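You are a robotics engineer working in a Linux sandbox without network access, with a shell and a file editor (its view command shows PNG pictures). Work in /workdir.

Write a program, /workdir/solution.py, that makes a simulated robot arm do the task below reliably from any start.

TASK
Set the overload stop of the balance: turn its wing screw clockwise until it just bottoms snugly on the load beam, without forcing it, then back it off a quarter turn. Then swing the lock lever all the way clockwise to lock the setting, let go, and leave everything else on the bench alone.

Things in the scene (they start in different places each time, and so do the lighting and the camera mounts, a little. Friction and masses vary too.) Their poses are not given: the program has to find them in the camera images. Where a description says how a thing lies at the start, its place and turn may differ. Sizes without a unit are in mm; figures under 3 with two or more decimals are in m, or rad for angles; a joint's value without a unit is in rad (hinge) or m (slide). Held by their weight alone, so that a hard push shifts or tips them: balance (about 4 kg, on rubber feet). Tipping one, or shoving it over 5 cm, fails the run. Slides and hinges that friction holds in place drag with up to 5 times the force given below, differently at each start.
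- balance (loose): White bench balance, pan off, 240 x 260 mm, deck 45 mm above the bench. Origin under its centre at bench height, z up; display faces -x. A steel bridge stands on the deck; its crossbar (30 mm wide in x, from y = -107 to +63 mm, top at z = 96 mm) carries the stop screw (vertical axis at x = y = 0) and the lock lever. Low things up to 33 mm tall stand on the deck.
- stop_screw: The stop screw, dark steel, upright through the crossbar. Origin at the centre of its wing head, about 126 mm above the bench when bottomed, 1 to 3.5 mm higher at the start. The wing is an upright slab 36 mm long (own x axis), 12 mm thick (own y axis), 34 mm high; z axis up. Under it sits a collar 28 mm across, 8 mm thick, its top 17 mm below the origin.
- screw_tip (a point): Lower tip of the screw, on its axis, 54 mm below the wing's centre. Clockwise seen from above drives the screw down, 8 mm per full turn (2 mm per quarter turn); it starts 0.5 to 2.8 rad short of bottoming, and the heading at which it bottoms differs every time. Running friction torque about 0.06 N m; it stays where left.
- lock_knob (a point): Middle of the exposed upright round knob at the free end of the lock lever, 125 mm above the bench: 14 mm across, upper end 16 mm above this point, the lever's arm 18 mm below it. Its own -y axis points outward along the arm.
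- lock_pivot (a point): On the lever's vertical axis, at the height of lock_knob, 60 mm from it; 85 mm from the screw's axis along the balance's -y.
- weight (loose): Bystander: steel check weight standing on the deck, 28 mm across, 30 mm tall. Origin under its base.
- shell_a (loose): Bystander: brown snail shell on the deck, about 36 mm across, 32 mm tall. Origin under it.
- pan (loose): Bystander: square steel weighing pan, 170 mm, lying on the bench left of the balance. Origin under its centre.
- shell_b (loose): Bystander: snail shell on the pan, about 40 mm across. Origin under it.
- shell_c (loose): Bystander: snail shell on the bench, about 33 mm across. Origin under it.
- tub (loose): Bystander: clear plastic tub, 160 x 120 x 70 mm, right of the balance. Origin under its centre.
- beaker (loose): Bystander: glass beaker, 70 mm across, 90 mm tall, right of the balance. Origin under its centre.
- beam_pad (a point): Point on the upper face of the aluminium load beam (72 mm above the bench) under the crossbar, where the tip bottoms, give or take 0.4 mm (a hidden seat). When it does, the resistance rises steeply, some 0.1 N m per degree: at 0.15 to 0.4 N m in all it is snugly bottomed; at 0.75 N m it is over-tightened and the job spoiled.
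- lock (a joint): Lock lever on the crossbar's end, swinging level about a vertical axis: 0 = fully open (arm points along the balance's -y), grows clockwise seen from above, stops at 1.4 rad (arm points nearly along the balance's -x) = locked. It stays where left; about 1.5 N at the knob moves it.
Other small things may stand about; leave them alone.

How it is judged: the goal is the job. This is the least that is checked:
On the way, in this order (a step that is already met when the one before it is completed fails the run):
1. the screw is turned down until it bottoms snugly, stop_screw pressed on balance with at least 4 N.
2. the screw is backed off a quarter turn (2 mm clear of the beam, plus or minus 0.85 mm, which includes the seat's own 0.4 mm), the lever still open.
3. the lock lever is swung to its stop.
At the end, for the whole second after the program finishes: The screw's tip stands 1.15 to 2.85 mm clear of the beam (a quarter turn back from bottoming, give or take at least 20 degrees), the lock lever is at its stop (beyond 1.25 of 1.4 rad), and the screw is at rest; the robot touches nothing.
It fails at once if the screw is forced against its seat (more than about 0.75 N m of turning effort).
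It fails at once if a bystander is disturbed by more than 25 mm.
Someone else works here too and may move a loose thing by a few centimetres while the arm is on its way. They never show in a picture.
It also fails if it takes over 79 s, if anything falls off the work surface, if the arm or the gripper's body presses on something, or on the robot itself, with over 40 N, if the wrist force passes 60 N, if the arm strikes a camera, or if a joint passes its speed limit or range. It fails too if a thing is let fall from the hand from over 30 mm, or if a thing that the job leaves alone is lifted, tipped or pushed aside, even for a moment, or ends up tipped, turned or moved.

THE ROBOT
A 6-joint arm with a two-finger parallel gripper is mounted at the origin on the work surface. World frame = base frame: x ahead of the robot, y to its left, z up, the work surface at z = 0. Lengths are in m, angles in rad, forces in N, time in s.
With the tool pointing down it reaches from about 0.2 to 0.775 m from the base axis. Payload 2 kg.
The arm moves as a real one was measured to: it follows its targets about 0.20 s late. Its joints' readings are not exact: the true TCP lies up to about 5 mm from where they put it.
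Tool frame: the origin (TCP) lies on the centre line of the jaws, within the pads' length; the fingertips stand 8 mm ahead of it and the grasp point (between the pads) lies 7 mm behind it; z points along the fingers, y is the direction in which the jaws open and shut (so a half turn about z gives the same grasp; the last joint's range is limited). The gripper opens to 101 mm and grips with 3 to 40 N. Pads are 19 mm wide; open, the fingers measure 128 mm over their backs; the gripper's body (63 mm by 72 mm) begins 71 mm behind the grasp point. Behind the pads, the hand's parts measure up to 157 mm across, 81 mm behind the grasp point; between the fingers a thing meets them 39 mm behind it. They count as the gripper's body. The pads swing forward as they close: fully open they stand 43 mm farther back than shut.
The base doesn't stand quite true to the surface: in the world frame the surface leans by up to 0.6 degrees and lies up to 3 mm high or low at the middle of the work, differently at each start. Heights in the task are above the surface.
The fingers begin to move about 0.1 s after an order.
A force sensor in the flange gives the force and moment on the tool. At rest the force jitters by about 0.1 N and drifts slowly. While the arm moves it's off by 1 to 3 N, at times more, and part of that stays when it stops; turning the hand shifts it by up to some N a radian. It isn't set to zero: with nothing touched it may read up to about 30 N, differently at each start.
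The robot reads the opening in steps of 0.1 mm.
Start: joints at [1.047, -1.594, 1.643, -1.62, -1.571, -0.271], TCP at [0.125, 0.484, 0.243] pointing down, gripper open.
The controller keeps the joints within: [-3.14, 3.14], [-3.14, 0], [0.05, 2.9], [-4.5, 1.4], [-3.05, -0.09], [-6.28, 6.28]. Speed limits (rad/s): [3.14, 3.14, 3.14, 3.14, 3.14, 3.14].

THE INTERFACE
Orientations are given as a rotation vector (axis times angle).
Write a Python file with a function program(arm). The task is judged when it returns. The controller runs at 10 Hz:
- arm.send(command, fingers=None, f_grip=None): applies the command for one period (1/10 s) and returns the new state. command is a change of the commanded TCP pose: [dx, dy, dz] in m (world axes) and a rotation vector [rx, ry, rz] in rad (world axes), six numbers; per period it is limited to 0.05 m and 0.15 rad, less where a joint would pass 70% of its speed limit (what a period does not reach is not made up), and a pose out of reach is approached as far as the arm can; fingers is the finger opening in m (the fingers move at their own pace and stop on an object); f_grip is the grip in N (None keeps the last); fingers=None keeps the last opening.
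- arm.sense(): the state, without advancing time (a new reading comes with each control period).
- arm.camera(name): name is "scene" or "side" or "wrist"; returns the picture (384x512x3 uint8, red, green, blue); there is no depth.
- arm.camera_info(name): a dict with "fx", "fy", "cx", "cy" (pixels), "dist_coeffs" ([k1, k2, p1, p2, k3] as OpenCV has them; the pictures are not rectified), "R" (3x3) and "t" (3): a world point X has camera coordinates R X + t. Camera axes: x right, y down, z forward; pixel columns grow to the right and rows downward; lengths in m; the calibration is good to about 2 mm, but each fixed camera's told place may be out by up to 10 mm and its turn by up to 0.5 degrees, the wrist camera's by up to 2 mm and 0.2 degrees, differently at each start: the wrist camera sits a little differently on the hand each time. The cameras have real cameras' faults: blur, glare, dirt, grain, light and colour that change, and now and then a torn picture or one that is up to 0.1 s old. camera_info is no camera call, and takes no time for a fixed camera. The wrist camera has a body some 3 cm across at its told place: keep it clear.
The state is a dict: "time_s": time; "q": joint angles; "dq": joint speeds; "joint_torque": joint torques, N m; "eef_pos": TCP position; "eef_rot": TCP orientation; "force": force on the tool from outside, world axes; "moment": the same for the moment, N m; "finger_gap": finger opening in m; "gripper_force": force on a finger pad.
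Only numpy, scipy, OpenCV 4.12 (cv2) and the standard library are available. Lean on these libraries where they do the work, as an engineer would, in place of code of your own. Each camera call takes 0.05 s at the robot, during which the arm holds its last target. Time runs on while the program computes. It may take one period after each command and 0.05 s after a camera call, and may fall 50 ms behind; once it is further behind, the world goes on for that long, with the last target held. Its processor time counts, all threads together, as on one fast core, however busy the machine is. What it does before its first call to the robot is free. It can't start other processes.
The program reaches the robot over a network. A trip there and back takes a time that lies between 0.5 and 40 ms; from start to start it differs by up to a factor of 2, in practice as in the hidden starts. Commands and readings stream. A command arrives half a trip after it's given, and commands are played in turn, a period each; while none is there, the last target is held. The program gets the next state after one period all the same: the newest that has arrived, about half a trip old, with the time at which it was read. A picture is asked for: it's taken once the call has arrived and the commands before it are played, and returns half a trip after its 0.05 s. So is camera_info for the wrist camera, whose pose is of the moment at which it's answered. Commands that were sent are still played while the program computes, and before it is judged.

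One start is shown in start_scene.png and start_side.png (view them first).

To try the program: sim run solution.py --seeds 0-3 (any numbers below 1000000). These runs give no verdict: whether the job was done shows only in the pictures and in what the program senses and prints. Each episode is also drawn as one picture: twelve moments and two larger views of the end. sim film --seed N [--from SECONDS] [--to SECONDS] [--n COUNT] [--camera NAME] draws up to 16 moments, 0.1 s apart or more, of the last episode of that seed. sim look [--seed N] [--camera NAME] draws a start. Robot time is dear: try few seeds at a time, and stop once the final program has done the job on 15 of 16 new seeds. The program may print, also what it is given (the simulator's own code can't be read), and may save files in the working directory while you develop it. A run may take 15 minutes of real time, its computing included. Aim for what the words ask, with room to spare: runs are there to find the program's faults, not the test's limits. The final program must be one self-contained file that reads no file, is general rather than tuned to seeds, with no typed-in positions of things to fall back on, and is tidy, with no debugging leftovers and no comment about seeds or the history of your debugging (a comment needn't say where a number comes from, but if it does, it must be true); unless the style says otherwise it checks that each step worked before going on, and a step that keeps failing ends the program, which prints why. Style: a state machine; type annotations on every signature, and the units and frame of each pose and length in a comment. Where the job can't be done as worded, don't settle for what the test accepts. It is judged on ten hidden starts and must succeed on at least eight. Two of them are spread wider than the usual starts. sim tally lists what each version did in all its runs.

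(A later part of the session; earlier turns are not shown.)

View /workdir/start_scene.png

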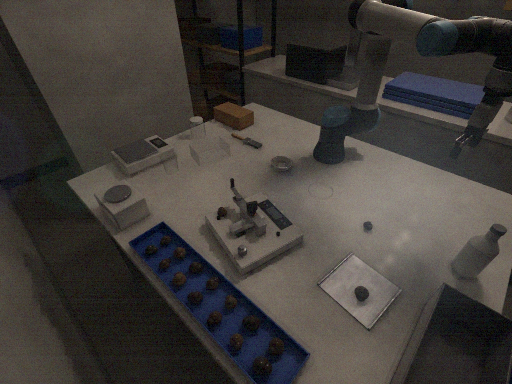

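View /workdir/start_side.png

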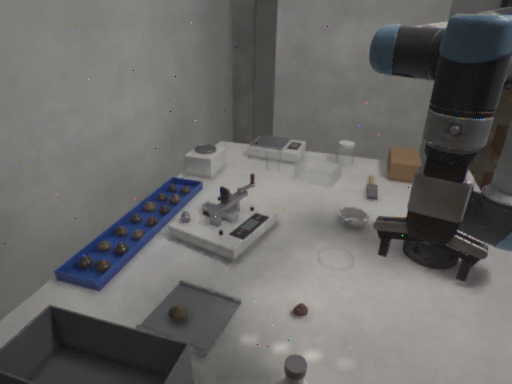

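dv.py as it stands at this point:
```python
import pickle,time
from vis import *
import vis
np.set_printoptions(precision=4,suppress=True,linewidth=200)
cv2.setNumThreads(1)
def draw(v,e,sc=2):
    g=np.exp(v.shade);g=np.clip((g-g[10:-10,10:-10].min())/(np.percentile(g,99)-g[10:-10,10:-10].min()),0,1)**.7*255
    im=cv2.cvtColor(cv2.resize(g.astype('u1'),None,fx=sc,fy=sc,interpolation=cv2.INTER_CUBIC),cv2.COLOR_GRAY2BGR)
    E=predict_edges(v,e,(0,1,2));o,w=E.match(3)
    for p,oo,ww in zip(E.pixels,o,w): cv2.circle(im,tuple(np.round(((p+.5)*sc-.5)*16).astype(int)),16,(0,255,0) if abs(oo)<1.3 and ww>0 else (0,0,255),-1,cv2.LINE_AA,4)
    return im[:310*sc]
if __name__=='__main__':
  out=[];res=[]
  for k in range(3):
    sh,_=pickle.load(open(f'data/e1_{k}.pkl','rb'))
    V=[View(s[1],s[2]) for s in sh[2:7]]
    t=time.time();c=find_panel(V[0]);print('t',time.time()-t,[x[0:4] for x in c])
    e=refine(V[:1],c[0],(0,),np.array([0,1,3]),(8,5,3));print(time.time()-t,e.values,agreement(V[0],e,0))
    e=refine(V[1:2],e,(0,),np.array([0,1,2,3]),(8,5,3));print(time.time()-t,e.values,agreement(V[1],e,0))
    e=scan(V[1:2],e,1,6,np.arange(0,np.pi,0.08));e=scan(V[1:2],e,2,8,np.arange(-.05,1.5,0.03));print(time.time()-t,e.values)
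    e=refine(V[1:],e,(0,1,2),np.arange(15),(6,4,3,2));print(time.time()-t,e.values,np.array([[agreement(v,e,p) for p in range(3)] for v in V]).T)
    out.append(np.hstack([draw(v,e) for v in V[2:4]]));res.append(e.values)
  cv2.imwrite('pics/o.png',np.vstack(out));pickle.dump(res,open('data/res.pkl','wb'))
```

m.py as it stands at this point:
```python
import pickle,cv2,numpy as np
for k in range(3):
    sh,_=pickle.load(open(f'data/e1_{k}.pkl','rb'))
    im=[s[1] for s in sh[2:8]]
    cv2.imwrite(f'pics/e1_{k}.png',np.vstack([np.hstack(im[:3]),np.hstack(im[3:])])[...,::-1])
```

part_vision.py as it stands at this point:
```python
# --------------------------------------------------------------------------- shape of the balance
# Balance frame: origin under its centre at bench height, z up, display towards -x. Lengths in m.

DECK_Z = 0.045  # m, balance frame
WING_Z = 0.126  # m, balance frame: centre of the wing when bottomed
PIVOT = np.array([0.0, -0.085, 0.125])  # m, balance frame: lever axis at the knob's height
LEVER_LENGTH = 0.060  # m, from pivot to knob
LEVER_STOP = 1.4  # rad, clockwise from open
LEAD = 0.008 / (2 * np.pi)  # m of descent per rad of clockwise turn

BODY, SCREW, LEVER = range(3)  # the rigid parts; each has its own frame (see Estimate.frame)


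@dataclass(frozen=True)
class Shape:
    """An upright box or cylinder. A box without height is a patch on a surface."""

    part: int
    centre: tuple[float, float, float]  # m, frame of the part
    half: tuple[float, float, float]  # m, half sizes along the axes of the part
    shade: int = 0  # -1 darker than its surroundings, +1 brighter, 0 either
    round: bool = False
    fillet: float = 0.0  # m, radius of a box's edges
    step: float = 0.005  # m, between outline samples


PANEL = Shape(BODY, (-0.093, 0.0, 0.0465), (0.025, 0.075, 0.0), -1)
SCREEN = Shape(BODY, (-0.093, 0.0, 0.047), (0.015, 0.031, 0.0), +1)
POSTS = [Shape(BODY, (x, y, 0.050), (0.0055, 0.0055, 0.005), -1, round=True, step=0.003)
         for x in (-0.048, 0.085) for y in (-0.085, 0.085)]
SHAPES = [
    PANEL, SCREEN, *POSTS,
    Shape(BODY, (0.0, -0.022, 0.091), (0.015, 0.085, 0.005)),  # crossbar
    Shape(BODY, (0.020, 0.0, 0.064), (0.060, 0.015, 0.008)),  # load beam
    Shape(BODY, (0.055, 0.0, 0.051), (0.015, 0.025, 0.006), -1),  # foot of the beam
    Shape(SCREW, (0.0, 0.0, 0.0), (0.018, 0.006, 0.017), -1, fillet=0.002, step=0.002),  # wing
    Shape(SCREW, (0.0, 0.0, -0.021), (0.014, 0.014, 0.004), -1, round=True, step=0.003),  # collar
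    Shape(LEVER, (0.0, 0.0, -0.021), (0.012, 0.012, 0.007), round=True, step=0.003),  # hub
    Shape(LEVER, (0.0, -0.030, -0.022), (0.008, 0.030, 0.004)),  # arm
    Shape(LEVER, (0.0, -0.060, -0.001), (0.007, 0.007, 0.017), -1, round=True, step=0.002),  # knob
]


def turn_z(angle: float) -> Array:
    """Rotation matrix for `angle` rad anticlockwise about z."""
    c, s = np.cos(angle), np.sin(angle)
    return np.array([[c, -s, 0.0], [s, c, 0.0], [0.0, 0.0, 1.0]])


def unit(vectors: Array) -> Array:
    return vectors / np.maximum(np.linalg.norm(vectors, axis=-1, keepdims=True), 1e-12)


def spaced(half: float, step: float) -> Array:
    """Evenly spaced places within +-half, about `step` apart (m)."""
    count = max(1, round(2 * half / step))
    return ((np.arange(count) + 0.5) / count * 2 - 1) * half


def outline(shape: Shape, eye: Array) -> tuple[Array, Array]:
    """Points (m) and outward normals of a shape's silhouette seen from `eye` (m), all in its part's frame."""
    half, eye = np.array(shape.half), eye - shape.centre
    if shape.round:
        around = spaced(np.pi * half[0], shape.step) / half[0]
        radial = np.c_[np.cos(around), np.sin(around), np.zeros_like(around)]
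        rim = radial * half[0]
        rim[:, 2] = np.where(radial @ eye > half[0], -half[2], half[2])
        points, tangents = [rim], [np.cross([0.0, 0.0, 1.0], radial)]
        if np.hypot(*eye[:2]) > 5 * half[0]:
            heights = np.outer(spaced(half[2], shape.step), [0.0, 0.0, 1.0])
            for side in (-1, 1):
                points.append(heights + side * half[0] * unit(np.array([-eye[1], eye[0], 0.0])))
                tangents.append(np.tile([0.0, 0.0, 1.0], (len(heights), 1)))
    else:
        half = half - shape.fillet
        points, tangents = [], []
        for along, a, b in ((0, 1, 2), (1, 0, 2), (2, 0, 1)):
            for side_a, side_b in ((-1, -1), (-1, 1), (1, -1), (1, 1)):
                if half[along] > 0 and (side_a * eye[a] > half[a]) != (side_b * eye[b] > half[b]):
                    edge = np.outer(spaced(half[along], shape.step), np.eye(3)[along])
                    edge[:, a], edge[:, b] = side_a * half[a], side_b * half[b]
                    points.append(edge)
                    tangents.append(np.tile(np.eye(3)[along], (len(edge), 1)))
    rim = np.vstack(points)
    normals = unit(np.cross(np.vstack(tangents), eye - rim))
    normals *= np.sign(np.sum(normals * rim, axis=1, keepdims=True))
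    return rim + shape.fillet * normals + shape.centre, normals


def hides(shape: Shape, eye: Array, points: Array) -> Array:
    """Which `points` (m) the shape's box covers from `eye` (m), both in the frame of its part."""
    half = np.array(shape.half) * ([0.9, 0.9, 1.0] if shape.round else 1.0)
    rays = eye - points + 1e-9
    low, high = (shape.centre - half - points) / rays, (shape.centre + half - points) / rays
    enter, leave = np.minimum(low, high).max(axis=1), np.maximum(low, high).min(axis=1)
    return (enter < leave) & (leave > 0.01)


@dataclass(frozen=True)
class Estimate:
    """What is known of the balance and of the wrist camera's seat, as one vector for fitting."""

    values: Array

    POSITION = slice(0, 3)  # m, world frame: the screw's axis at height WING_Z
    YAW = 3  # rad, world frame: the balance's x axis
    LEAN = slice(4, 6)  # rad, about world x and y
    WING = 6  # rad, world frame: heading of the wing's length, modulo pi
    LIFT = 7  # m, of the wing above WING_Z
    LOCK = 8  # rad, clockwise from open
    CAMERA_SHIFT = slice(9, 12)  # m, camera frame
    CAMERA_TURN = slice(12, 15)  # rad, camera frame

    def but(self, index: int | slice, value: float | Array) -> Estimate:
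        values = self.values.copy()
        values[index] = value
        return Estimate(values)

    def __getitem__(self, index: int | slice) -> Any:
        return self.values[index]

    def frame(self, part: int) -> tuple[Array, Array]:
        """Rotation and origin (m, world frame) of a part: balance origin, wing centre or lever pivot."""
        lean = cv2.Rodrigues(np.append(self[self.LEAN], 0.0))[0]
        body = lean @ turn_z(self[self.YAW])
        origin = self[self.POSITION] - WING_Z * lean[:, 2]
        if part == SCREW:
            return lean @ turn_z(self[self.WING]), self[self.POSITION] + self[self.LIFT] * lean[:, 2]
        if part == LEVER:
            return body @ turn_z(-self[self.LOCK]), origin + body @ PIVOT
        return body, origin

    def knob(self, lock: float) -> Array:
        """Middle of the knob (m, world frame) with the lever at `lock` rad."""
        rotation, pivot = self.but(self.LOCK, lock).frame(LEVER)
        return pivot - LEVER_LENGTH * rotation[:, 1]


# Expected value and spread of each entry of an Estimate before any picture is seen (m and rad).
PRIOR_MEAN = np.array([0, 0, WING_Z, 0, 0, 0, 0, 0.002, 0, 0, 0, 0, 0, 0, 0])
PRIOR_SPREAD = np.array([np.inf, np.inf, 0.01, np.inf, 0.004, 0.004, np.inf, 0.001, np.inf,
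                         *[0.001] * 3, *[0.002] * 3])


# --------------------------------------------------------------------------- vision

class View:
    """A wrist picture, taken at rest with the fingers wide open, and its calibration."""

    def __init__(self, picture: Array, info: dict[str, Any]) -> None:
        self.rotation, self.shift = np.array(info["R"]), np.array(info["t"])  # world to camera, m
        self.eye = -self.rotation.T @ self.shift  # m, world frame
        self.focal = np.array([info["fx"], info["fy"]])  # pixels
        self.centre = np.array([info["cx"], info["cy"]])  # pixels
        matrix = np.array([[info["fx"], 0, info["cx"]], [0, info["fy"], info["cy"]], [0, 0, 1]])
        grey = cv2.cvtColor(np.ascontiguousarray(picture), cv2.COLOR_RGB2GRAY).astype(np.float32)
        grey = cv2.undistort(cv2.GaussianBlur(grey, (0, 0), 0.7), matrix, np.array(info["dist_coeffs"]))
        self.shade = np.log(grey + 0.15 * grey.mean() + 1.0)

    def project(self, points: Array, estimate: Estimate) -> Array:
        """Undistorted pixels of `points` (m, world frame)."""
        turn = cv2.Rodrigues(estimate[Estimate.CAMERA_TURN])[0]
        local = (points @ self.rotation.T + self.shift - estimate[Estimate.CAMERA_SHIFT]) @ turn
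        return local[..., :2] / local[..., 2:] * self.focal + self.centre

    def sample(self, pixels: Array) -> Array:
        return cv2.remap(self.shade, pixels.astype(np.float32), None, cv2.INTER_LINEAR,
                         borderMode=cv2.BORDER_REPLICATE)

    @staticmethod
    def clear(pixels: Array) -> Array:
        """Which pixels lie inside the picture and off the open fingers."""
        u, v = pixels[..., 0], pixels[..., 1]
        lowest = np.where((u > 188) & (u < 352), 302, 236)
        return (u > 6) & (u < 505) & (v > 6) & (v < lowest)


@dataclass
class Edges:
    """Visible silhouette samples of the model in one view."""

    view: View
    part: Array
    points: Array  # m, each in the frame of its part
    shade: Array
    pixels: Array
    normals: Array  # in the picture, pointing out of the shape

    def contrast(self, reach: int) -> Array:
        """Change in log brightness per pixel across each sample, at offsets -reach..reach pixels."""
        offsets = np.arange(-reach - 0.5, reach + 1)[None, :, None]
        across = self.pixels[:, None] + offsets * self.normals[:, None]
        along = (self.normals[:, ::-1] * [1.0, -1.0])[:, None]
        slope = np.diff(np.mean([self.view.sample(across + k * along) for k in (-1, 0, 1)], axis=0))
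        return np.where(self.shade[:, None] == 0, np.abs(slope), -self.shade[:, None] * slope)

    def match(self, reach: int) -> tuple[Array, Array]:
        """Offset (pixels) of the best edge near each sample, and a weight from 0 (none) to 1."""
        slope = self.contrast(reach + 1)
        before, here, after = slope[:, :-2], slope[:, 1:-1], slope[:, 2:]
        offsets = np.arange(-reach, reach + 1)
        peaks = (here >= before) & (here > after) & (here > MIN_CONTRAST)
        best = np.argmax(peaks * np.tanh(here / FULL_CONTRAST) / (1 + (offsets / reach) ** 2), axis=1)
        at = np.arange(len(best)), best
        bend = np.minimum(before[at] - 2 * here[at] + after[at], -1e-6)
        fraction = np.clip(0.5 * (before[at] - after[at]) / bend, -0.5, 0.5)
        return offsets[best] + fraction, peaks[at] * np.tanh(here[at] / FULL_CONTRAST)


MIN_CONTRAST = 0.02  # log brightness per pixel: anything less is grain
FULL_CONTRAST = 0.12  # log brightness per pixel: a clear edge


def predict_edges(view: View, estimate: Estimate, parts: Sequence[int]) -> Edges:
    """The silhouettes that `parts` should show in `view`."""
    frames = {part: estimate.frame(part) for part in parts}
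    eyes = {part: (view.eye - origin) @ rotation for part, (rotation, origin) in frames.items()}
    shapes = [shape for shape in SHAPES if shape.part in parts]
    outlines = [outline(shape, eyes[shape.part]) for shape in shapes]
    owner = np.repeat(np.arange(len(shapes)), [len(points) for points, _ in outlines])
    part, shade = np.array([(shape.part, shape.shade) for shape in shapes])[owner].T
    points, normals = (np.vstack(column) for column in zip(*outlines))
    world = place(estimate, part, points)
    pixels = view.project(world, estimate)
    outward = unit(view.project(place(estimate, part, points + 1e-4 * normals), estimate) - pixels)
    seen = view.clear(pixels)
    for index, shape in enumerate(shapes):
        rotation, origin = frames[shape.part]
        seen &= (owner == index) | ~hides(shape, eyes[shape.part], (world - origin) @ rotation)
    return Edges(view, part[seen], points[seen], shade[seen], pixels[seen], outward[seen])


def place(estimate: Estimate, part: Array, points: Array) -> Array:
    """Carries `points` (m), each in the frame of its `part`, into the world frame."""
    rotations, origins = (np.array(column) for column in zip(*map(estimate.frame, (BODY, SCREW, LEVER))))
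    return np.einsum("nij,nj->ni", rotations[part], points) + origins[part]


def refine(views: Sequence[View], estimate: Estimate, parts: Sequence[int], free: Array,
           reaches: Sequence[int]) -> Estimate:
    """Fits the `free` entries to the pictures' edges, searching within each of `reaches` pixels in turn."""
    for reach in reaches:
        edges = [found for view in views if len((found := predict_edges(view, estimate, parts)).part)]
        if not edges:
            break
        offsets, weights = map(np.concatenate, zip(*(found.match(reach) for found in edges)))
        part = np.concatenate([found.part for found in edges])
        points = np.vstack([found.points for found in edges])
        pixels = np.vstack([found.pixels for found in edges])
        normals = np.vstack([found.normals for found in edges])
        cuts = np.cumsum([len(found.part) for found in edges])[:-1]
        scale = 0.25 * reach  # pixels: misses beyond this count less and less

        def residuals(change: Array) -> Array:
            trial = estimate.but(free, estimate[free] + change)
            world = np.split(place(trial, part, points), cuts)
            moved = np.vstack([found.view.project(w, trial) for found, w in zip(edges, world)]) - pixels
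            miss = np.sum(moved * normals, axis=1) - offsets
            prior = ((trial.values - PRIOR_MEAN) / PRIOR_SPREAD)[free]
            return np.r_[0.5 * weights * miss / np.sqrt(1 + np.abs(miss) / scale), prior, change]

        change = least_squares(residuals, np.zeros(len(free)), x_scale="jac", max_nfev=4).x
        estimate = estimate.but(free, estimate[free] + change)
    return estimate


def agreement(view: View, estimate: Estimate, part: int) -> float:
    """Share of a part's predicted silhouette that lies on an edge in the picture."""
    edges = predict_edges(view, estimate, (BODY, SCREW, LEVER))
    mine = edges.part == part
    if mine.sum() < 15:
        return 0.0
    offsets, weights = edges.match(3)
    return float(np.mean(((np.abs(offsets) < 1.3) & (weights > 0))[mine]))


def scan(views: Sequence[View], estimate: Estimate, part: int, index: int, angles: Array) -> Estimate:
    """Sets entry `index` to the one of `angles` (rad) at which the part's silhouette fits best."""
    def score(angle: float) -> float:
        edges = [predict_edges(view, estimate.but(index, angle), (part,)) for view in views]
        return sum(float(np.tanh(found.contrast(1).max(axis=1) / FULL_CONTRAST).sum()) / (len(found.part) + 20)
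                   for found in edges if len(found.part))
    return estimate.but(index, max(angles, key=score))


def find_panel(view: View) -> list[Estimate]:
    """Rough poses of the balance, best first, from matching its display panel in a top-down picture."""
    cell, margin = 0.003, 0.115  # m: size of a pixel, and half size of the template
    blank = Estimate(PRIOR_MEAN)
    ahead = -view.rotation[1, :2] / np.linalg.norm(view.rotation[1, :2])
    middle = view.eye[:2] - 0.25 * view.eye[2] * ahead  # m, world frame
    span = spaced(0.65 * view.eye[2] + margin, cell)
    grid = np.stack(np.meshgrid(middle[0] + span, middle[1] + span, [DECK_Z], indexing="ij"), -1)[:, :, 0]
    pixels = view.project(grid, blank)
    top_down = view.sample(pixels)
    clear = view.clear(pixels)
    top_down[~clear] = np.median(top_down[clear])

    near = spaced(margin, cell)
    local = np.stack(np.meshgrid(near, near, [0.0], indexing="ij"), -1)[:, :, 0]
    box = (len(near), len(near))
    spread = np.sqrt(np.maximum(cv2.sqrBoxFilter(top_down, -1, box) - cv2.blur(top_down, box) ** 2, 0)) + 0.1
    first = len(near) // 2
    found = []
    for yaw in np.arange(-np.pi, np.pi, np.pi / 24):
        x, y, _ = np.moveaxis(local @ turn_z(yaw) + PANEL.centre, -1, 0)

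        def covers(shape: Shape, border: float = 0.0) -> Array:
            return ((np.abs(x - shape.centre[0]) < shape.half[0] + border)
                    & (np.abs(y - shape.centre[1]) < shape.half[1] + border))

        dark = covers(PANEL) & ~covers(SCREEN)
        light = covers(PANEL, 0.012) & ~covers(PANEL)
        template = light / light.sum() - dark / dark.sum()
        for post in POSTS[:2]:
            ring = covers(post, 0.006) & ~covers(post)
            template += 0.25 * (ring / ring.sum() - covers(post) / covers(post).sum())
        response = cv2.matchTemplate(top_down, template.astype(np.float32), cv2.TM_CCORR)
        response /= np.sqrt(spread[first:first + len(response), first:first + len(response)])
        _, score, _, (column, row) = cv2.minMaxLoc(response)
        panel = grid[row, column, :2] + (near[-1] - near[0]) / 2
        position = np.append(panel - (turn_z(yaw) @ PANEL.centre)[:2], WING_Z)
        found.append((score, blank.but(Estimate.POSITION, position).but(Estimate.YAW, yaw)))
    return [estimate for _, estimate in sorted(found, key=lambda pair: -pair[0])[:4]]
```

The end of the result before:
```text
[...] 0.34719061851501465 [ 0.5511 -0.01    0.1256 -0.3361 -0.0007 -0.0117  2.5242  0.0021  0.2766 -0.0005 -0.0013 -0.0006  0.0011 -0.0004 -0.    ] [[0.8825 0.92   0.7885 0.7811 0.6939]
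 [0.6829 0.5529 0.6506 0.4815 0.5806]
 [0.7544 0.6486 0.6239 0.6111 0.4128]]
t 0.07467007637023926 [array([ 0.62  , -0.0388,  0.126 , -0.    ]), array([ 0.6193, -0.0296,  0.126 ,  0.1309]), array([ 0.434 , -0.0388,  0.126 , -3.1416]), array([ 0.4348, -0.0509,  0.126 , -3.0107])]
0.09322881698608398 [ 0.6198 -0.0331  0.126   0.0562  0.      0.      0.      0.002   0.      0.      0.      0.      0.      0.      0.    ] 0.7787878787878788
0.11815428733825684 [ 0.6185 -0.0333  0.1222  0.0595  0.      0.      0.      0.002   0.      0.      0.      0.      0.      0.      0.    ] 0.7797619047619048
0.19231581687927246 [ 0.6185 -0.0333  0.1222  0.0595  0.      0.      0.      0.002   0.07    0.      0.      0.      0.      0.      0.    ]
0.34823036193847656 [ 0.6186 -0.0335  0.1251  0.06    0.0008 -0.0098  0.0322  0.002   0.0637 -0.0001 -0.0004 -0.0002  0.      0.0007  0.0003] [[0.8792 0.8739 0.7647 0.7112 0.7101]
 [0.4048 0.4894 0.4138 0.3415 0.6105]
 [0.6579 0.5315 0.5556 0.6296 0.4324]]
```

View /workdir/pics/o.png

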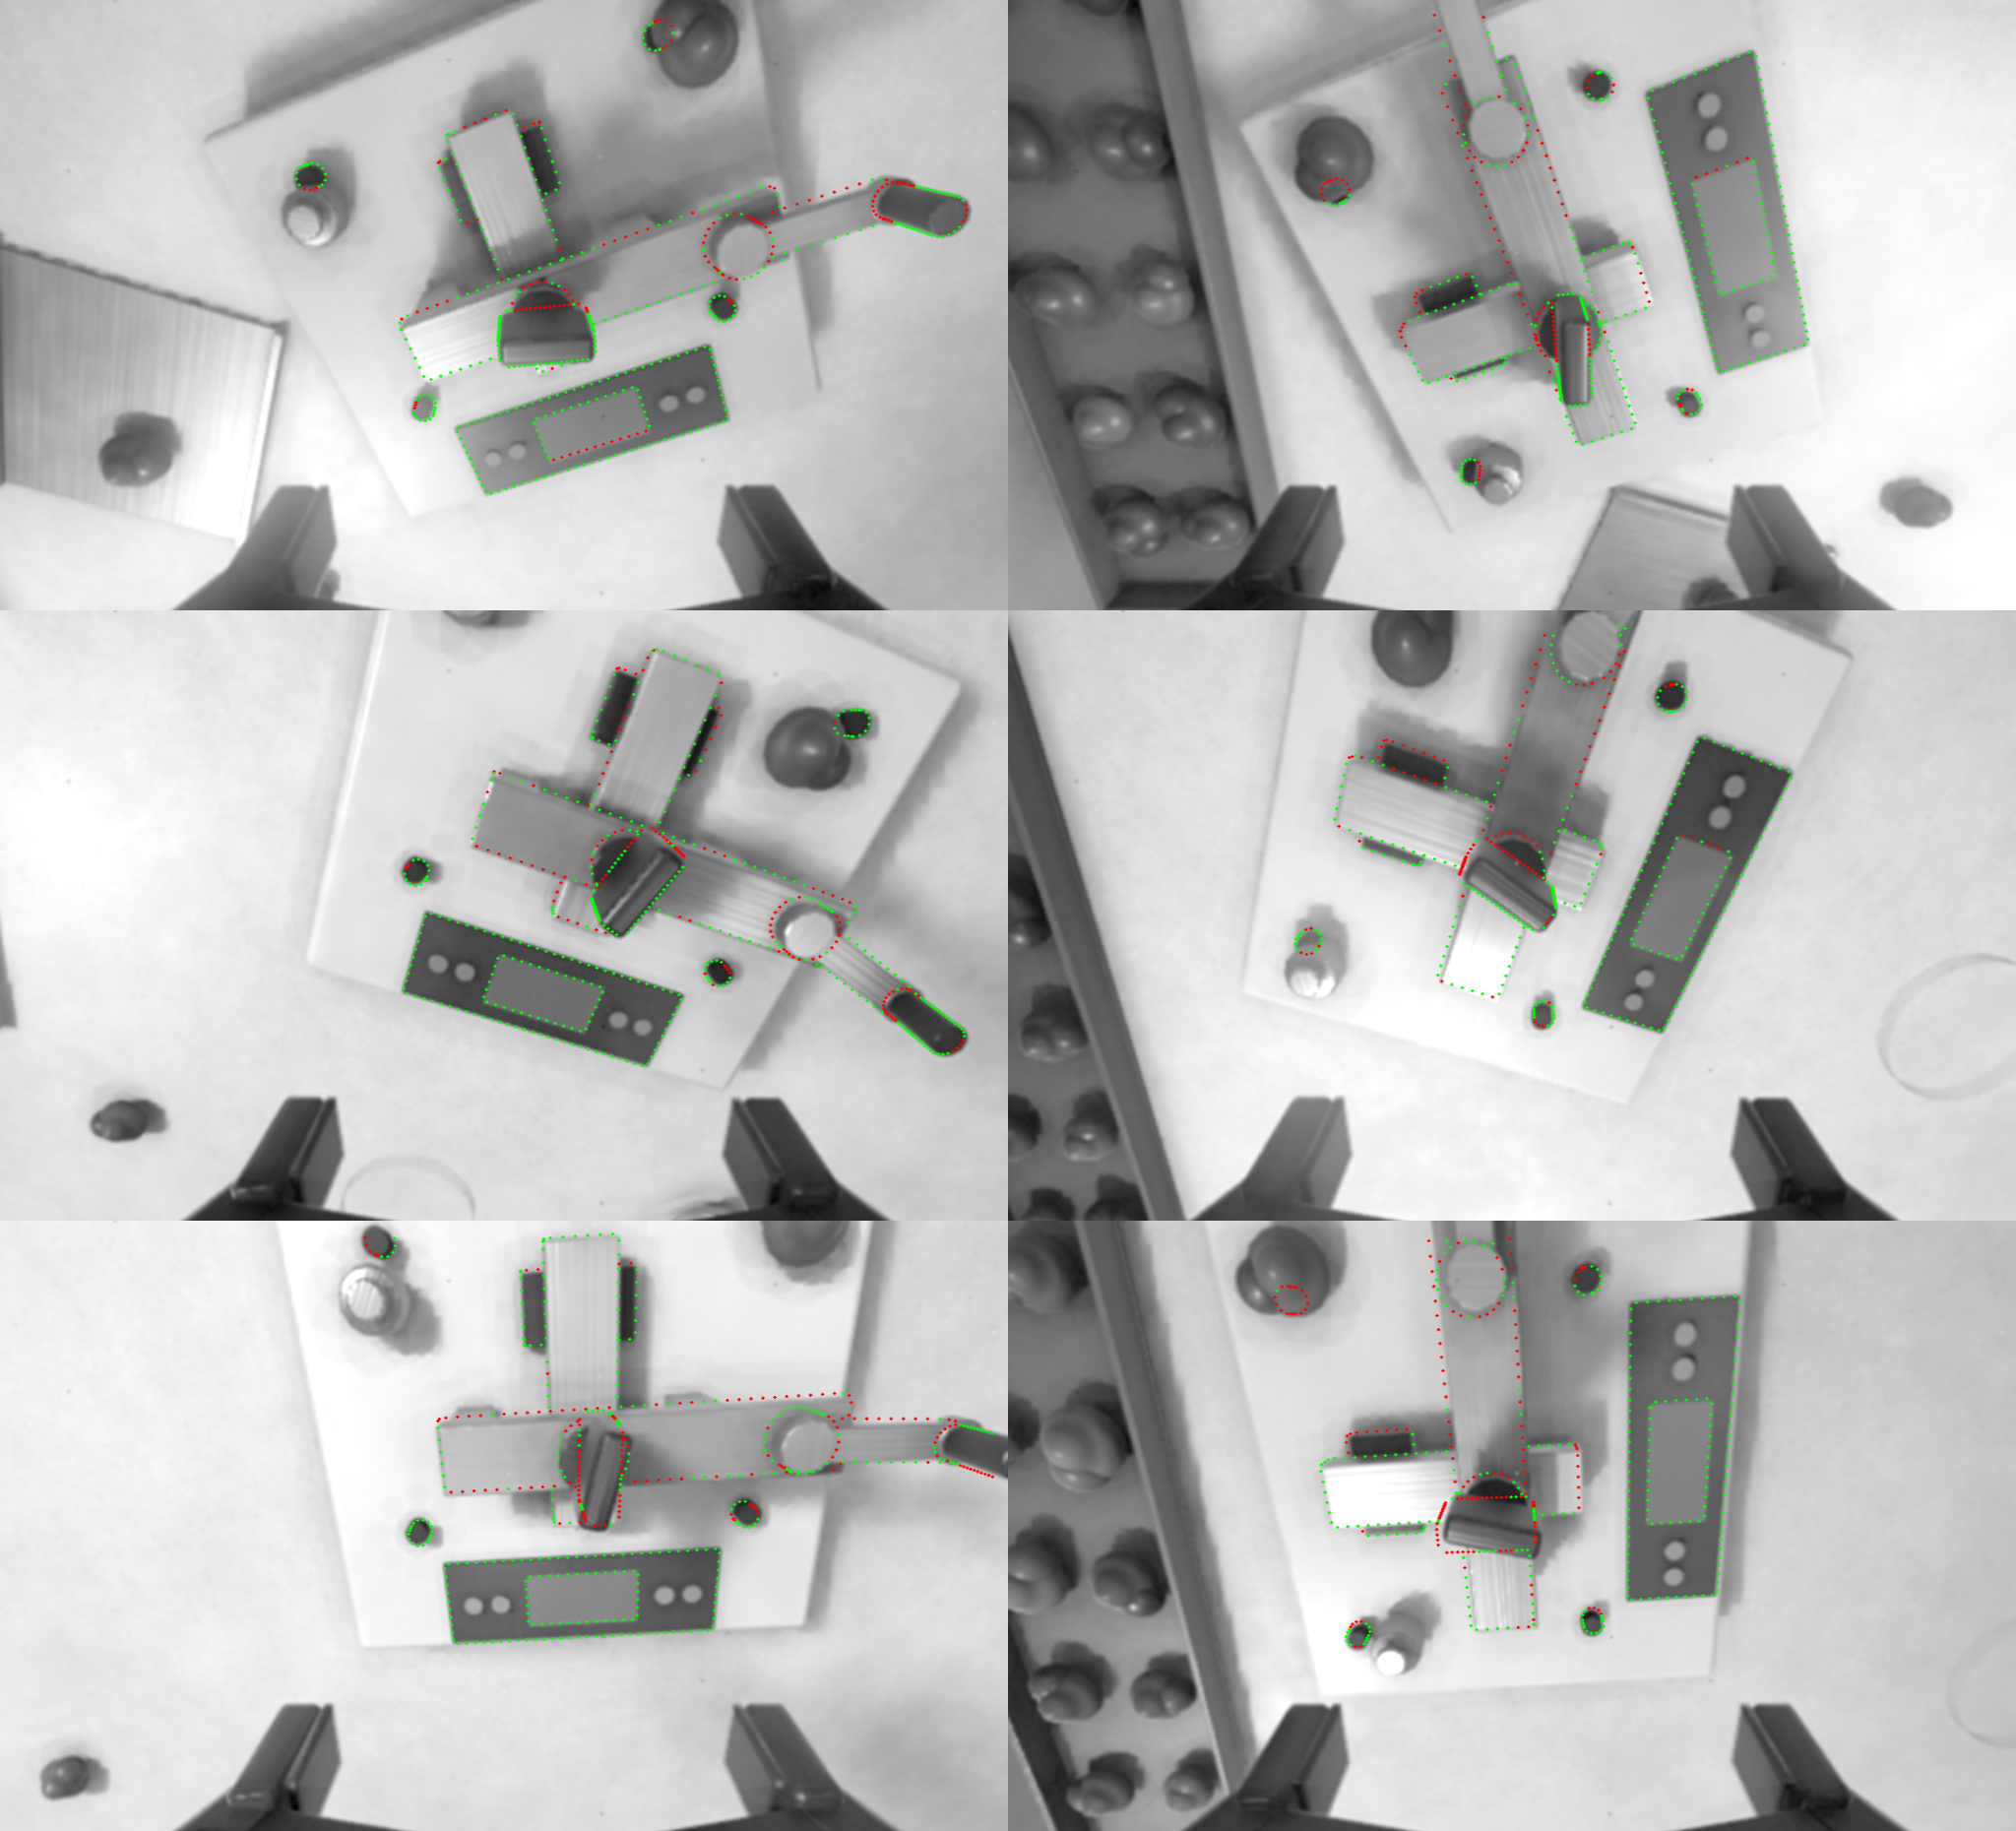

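```bash
cd /workdir; cat > bundle.py <<'E'
from dv import *
import dataclasses
res=pickle.load(open('data/res.pkl','rb'));res[2][6]=-0.2
VS=[[View(s[1],s[2]) for s in pickle.load(open(f'data/e1_{k}.pkl','rb'))[0][2:7]] for k in range(3)]
E=[Estimate(r) for r in res];S=vis.SHAPES;G0=np.array([[*s.centre,*s.half] for s in S])
sp=np.full(G0.shape,0.003);sp[0:2,5]=1e-6;sp[0:2,1]=1e-5
sp[6]=[1e-5,1e-5,.002,1e-5,1e-5,.002];sp[9:11]=1e-5;sp[13]=1e-5;sp[11,:2]=1e-5;sp[12,0]=1e-5;sp[7:9,1]=1e-5
for it,reach in enumerate((4,3,3,2,2,2)):
    G=np.array([[*s.centre,*s.half] for s in S]);D=[]
    for k in range(3):
        for v in VS[k]:
            e=predict_edges(v,E[k],(0,1,2));o,w=e.match(reach)
            d=np.array([np.where(e.part==s.part,np.abs((np.abs(e.points-s.centre)/(np.array(s.half)+1e-5)).max(1)-.97),9) for s in S]);own=d.argmin(0)
            D.append((k,e,o,w,own,(e.points-G[own,:3])/(G[own,3:]+1e-9)))
    def f(x):
        g=G+x[45:].reshape(-1,6);r=[((g-G0)/sp).ravel(),[(g[6,2]+g[6,5]-.096)/1e-5],[(g[i,3]-g[i,4])/1e-5 for i,s in enumerate(S) if s.round],
          (g[2:6,2:]-g[2,2:]).ravel()/1e-5,(g[2:6,2]-g[2:6,5]-.045)/1e-4]
        es=[Estimate(E[k].values+x[15*k:15*k+15]) for k in range(3)]
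        for e in es:r.append((e.values-PRIOR_MEAN)/PRIOR_SPREAD)
        for k,e,o,w,own,u in D:
            m=np.sum((e.view.project(place(es[k],e.part,g[own,:3]+u*g[own,3:]),es[k])-e.pixels)*e.normals,1)-o
            r.append(.5*w*m/np.sqrt(1+abs(m)/.5))
        return np.concatenate(r)
    x=least_squares(f,np.zeros(45+G.size),x_scale='jac',max_nfev=6).x
    G=G+x[45:].reshape(-1,6);G[0:2,5]=0;E=[Estimate(E[k].values+x[15*k:15*k+15]) for k in range(3)]
    for i,s in enumerate(S): S[i]=dataclasses.replace(s,centre=tuple(G[i,:3]),half=tuple(G[i,3:]))
print(np.round(G*1000,1))
for e,V in zip(E,VS):print(e.values,np.array([[agreement(v,e,p) for p in range(3)] for v in V]).T)
cv2.imwrite('pics/o.png',np.vstack([np.hstack([draw(v,e,3)[100:700,350:1000+k*850-350*k][:,:] if 0 else draw(v,e) for k,v in enumerate(V[2:5:2])]) for e,V in zip(E,VS)]))
E
OMP_NUM_THREADS=1 python3 bundle.py
```

View /workdir/pics/o.png

```text
[[-89.8   0.   46.2  24.8  74.9   0. ]
 [-89.9   0.   49.1  15.3  30.4   0. ]
 [-44.8 -85.3  50.    5.5   5.5   5. ]
 [-44.9  85.2  50.    5.5   5.5   5. ]
 [ 85.7 -85.3  50.    5.5   5.5   5. ]
 [ 85.5  85.4  50.    5.5   5.5   5. ]
 [  0.  -22.   90.7  15.   85.    5.3]
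 [ 20.3   0.   64.8  59.8  14.8   8.4]
 [ 55.4   0.   50.8  14.4  24.4   5.3]
 [ -0.    0.   -0.   18.    6.   17. ]
 [ -0.   -0.  -21.   14.   14.    4. ]
 [  0.   -0.  -21.5  11.   11.    4.4]
 [ -0.  -31.5 -21.    6.9  33.6   3.4]
 [ -0.  -60.   -1.    7.    7.   17. ]]
[ 0.6137  0.1846  0.1283  0.3546 -0.0006  0.0029  1.6673  0.0015  0.0255  0.0013 -0.0004 -0.0001 -0.0002  0.0012 -0.0013] [[0.9169 0.9189 0.9018 0.8665 0.901 ]
 [0.7789 0.7927 0.7683 0.766  0.6098]
 [0.9109 0.8    0.8131 0.575  0.8318]]
[ 0.5501 -0.0092  0.1277 -0.335   0.0041 -0.0023  2.5054  0.0019  0.2669 -0.0004 -0.0009 -0.0004  0.0003 -0.0008 -0.0001] [[0.9066 0.9299 0.8949 0.8896 0.8802]
 [0.7317 0.5882 0.6098 0.6667 0.6522]
 [0.9266 0.8981 0.7748 0.381  0.7619]]
[ 0.6168 -0.0335  0.1276  0.0595  0.0017 -0.0049 -0.1726  0.002   0.0386 -0.      0.0001  0.0001 -0.0008  0.0009  0.0004] [[0.9009 0.9379 0.9644 0.9154 0.9023]
 [0.6951 0.5667 0.5476 0.4024 0.5417]
 [0.8704 0.8411 0.5833 0.5556 0.7664]]
```

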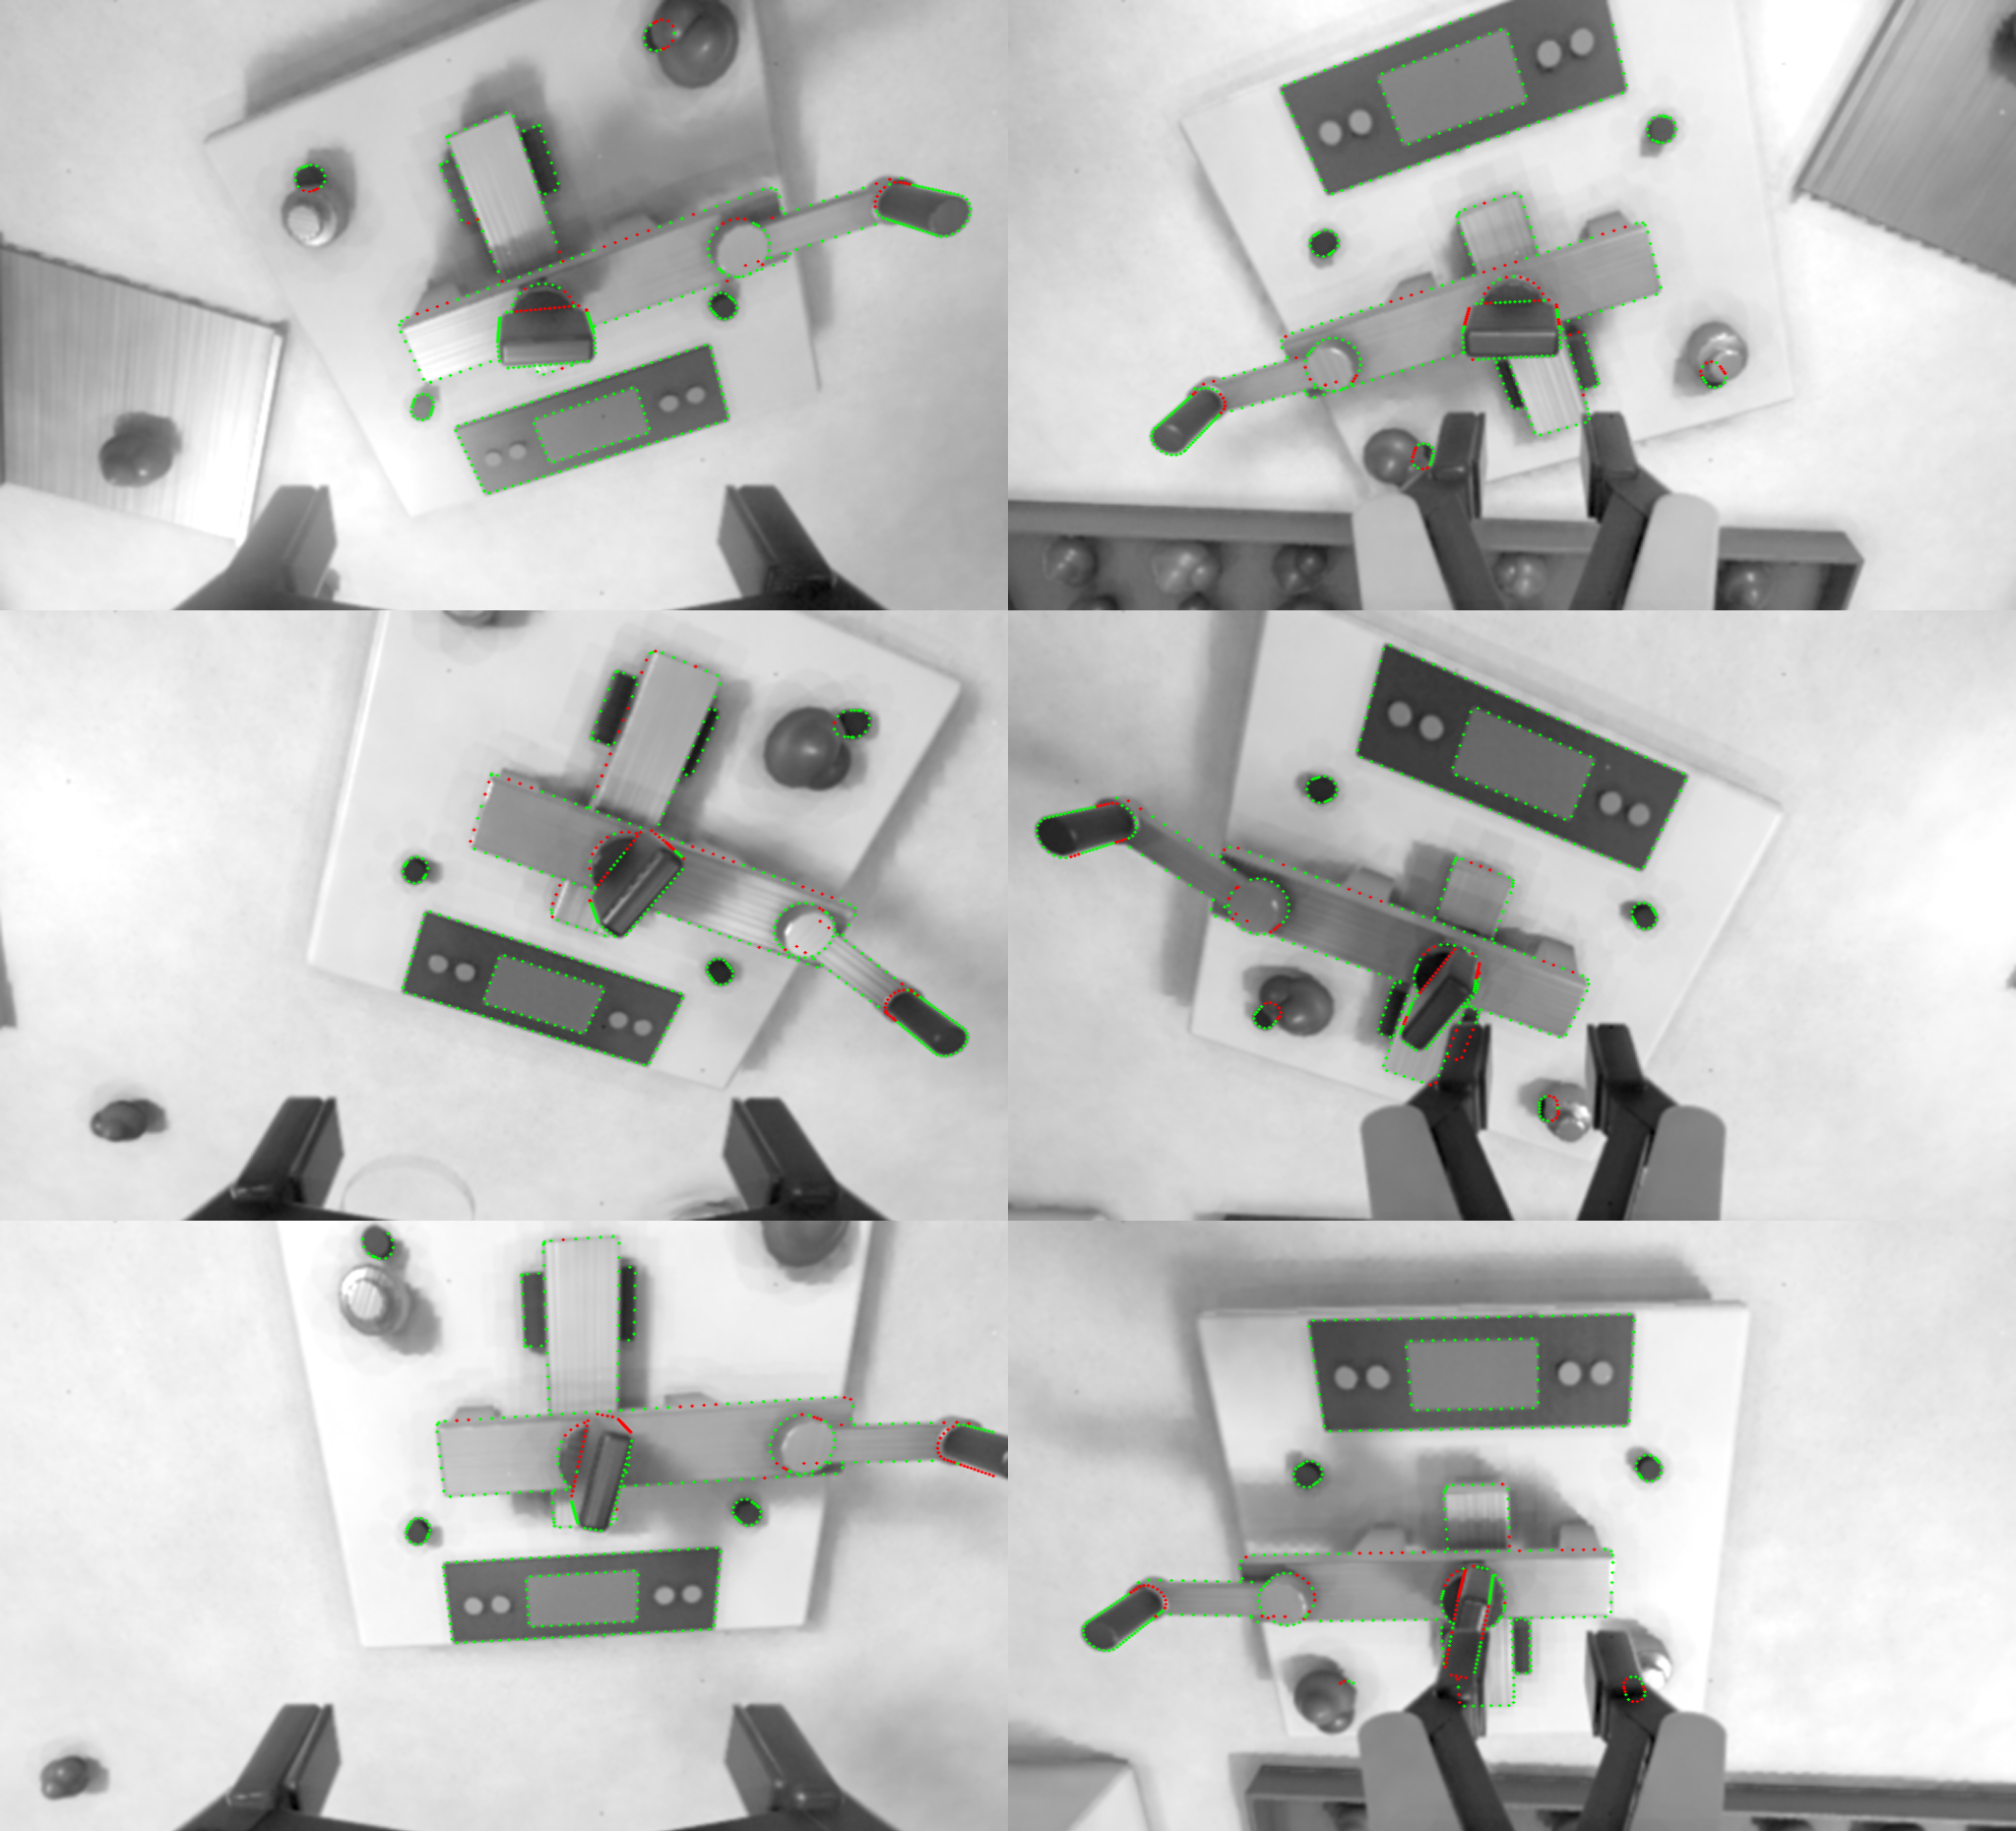

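```bash
cd /workdir; python3 - <<'E'
import re
s=open('part_vision.py').read()
a=s.index('PANEL = Shape');b=s.index('def turn_z')
s=s[:a]+'''PANEL = Shape(BODY, (-0.090, 0.0, 0.0462), (0.025, 0.075, 0.0), -1)
SCREEN = Shape(BODY, (-0.090, 0.0, 0.049), (0.0152, 0.0303, 0.0), +1)
POSTS = [Shape(BODY, (x, y, 0.050), (0.0055, 0.0055, 0.005), -1, round=True, step=0.003)
         for x in (-0.045, 0.085) for y in (-0.085, 0.085)]
WING = Shape(SCREW, (0.0, 0.0, 0.0), (0.018, 0.006, 0.017), -1, foot=False, fillet=0.002, step=0.002)
KNOB = Shape(LEVER, (0.0, -0.060, -0.001), (0.007, 0.007, 0.017), -1, round=True, foot=False, step=0.002)
SHAPES = [
    PANEL, SCREEN, *POSTS, WING, KNOB,
    Shape(BODY, (0.0, -0.022, 0.0905), (0.015, 0.085, 0.0055)),  # crossbar
    Shape(BODY, (0.020, 0.0, 0.0645), (0.060, 0.015, 0.008)),  # load beam
    Shape(BODY, (0.055, 0.0, 0.051), (0.0145, 0.0245, 0.0055), -1),  # block under the beam
    Shape(SCREW, (0.0, 0.0, -0.021), (0.014, 0.014, 0.004), -1, round=True, foot=False, step=0.003),  # collar
    Shape(LEVER, (0.0, 0.0, -0.0215), (0.011, 0.011, 0.0045), round=True, step=0.003),  # hub
    Shape(LEVER, (0.0, -0.030, -0.021), (0.007, 0.030, 0.0033)),  # arm
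]


'''+s[b:]
s=s.replace('''    round: bool = False
''','''    round: bool = False
    foot: bool = True  # whether its lower edge shows against what it stands on
''')
s=s.replace('''    return rim + shape.fillet * normals + shape.centre, normals
''','''    keep = shape.foot | (rim[:, 2] > -half[2])
    return (rim + shape.fillet * normals + shape.centre)[keep], normals[keep]
''')
a=s.index('def scan(');b=s.index('def find_panel')
s=s[:a]+'''def find_lever(views: Sequence[View], estimate: Estimate) -> Estimate:
    """Sets the lever to the angle at which its silhouette fits best."""
    def score(trial: Estimate) -> float:
        edges = [predict_edges(view, trial, (LEVER,)) for view in views]
        return sum(np.tanh(found.contrast(1).max(axis=1) / FULL_CONTRAST).sum() / (len(found.part) + 20)
                   for found in edges if len(found.part))
    return max((estimate.but(Estimate.LOCK, lock) for lock in np.arange(0.0, LEVER_STOP + 0.05, 0.03)), key=score)


def find_wing(views: Sequence[View], estimate: Estimate) -> Estimate:
    """Sets the wing to the heading of the long edges and the grain of its top face."""
    span = spaced(0.020, 0.0005)  # m
    x, y = np.meshgrid(span, span)
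    top = estimate.frame(SCREW)[1] + np.dstack([x, y, np.full_like(x, WING.half[2] - 0.001)])
    direction = np.zeros(x.shape, complex)  # of the lines, with doubled angle so that opposite ones add up
    for view in views:
        patch = cv2.GaussianBlur(view.sample(view.project(top, estimate)), (0, 0), 0.8)
        slope = cv2.Scharr(patch, -1, 1, 0, scale=1 / 32) + 1j * cv2.Scharr(patch, -1, 0, 1, scale=1 / 32)
        direction -= slope ** 2 / (np.abs(slope) ** 2 + 0.03 ** 2)

    def on_top(heading: float) -> complex:
        local = (x + 1j * y) * np.exp(-1j * heading)
        return direction[(np.abs(local.real) < 0.015) & (np.abs(local.imag) < 0.007)].sum()

    rough = max(np.arange(0, np.pi, 0.05), key=lambda heading: (on_top(heading) * np.exp(-2j * heading)).real)
    return estimate.but(Estimate.WING, np.angle(on_top(rough)) / 2)


'''+s[b:]
open('part_vision.py','w').write(s)
E
cat head.py part_vision.py > vis.py
cat > t1.py <<'E'
from dv import *
from scipy.spatial.transform import Rotation as Rot
for k in range(3):
    sh,L=pickle.load(open(f'data/e1_{k}.pkl','rb'))
    V=[View(s[1],s[2]) for s in sh[2:7]]
    c=find_panel(V[0])
    e=refine(V[:1],c[0],(0,),np.array([0,1,3]),(8,5,3))
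    e=refine(V[1:2],e,(0,),np.array([0,1,2,3]),(8,5,3))
    print([round(find_wing([v],e)[6],3) for v in V])
    e=find_lever(V[1:2],find_wing(V[1:2],e))
    e=refine(V[1:4],e,(0,1,2),np.arange(15),(6,4,3,2));print(e.values,np.array([[agreement(v,e,p) for p in range(3)] for v in V]).T)
    print([round(find_wing([v],e)[6],3) for v in V],find_wing(V[1:4],e)[6])
    R=Rot.from_rotvec([s['eef_rot'] for s in L]).as_matrix();F=np.array([s['force'] for s in L]);f=F[:,0]+1j*F[:,1]
    z=R[:,0,0]+1j*R[:,1,0];A=np.c_[np.ones(len(z)),z]
    for n in (len(z),60):
        w=np.linalg.lstsq(A[:n],f[:n],rcond=None)[0];r=abs(A@w-f);print('bias',w,r.mean(),r.max())
E
OMP_NUM_THREADS=1 python3 t1.py
```

```text
[np.float64(-1.551), np.float64(1.52), np.float64(1.53), np.float64(-1.57), np.float64(-1.484)]
[ 0.6136  0.1848  0.1283  0.3531  0.0004  0.0009  1.6063  0.0015  0.0247  0.001  -0.0001 -0.      0.0004  0.0017  0.0003] [[0.8985 0.9129 0.9074 0.872  0.8981]
 [0.806  1.     0.9815 0.5909 0.5926]
 [0.8333 0.7895 0.875  0.6154 0.8542]]
[np.float64(-1.549), np.float64(1.516), np.float64(1.523), np.float64(-1.536), np.float64(-1.508)] 1.555519955012386
bias [-1.8121-10.6296j -4.3604 -5.5436j] 0.6567132099587637 1.9789386080183888
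bias [-2.2038-10.7531j -3.8245 -5.5126j] 0.8327863505560905 1.9354023489139844
[np.float64(-0.755), np.float64(-0.661), np.float64(-0.65), np.float64(-0.632), np.float64(-0.59)]
[ 0.5504 -0.0091  0.1278 -0.3339  0.0029 -0.0026 -0.6453  0.0019  0.2656 -0.0005 -0.001  -0.0004  0.0004 -0.0005  0.    ] [[0.9012 0.9146 0.9108 0.913  0.8653]
 [0.96   0.8148 0.66   0.7885 0.7538]
 [0.8866 0.9588 0.8367 0.5238 0.6809]]
[np.float64(-0.771), np.float64(-0.669), np.float64(-0.654), np.float64(-0.633), np.float64(-0.629)] -0.6517503506080655
bias [-3.1944-5.4446j -0.3156-2.3645j] 0.6080801565400228 1.6422930931784396
bias [-3.3504-5.5865j -0.1114-2.2847j] 0.6613165313323173 1.6765833031225328
[np.float64(-0.181), np.float64(-0.174), np.float64(-0.197), np.float64(-0.263), np.float64(-0.285)]
[ 0.6171 -0.0333  0.1275  0.0597  0.0008 -0.0054 -0.164   0.0019  0.0256 -0.0002  0.      0.     -0.0008  0.0007  0.0003] [[0.9012 0.9347 0.9676 0.9031 0.8929]
 [0.9    0.7031 0.7321 0.5556 0.2927]
 [0.7917 0.8333 0.75   0.5185 0.6105]]
[np.float64(-0.187), np.float64(-0.187), np.float64(-0.203), np.float64(-0.263), np.float64(-0.267)] -0.21103985471253947
bias [6.4851-1.7366j 2.0847-1.0511j] 0.6508344836685234 2.065689031952768
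bias [6.2668-1.9676j 2.4147-0.9326j] 0.7518816854485519 2.1168144449378787
```

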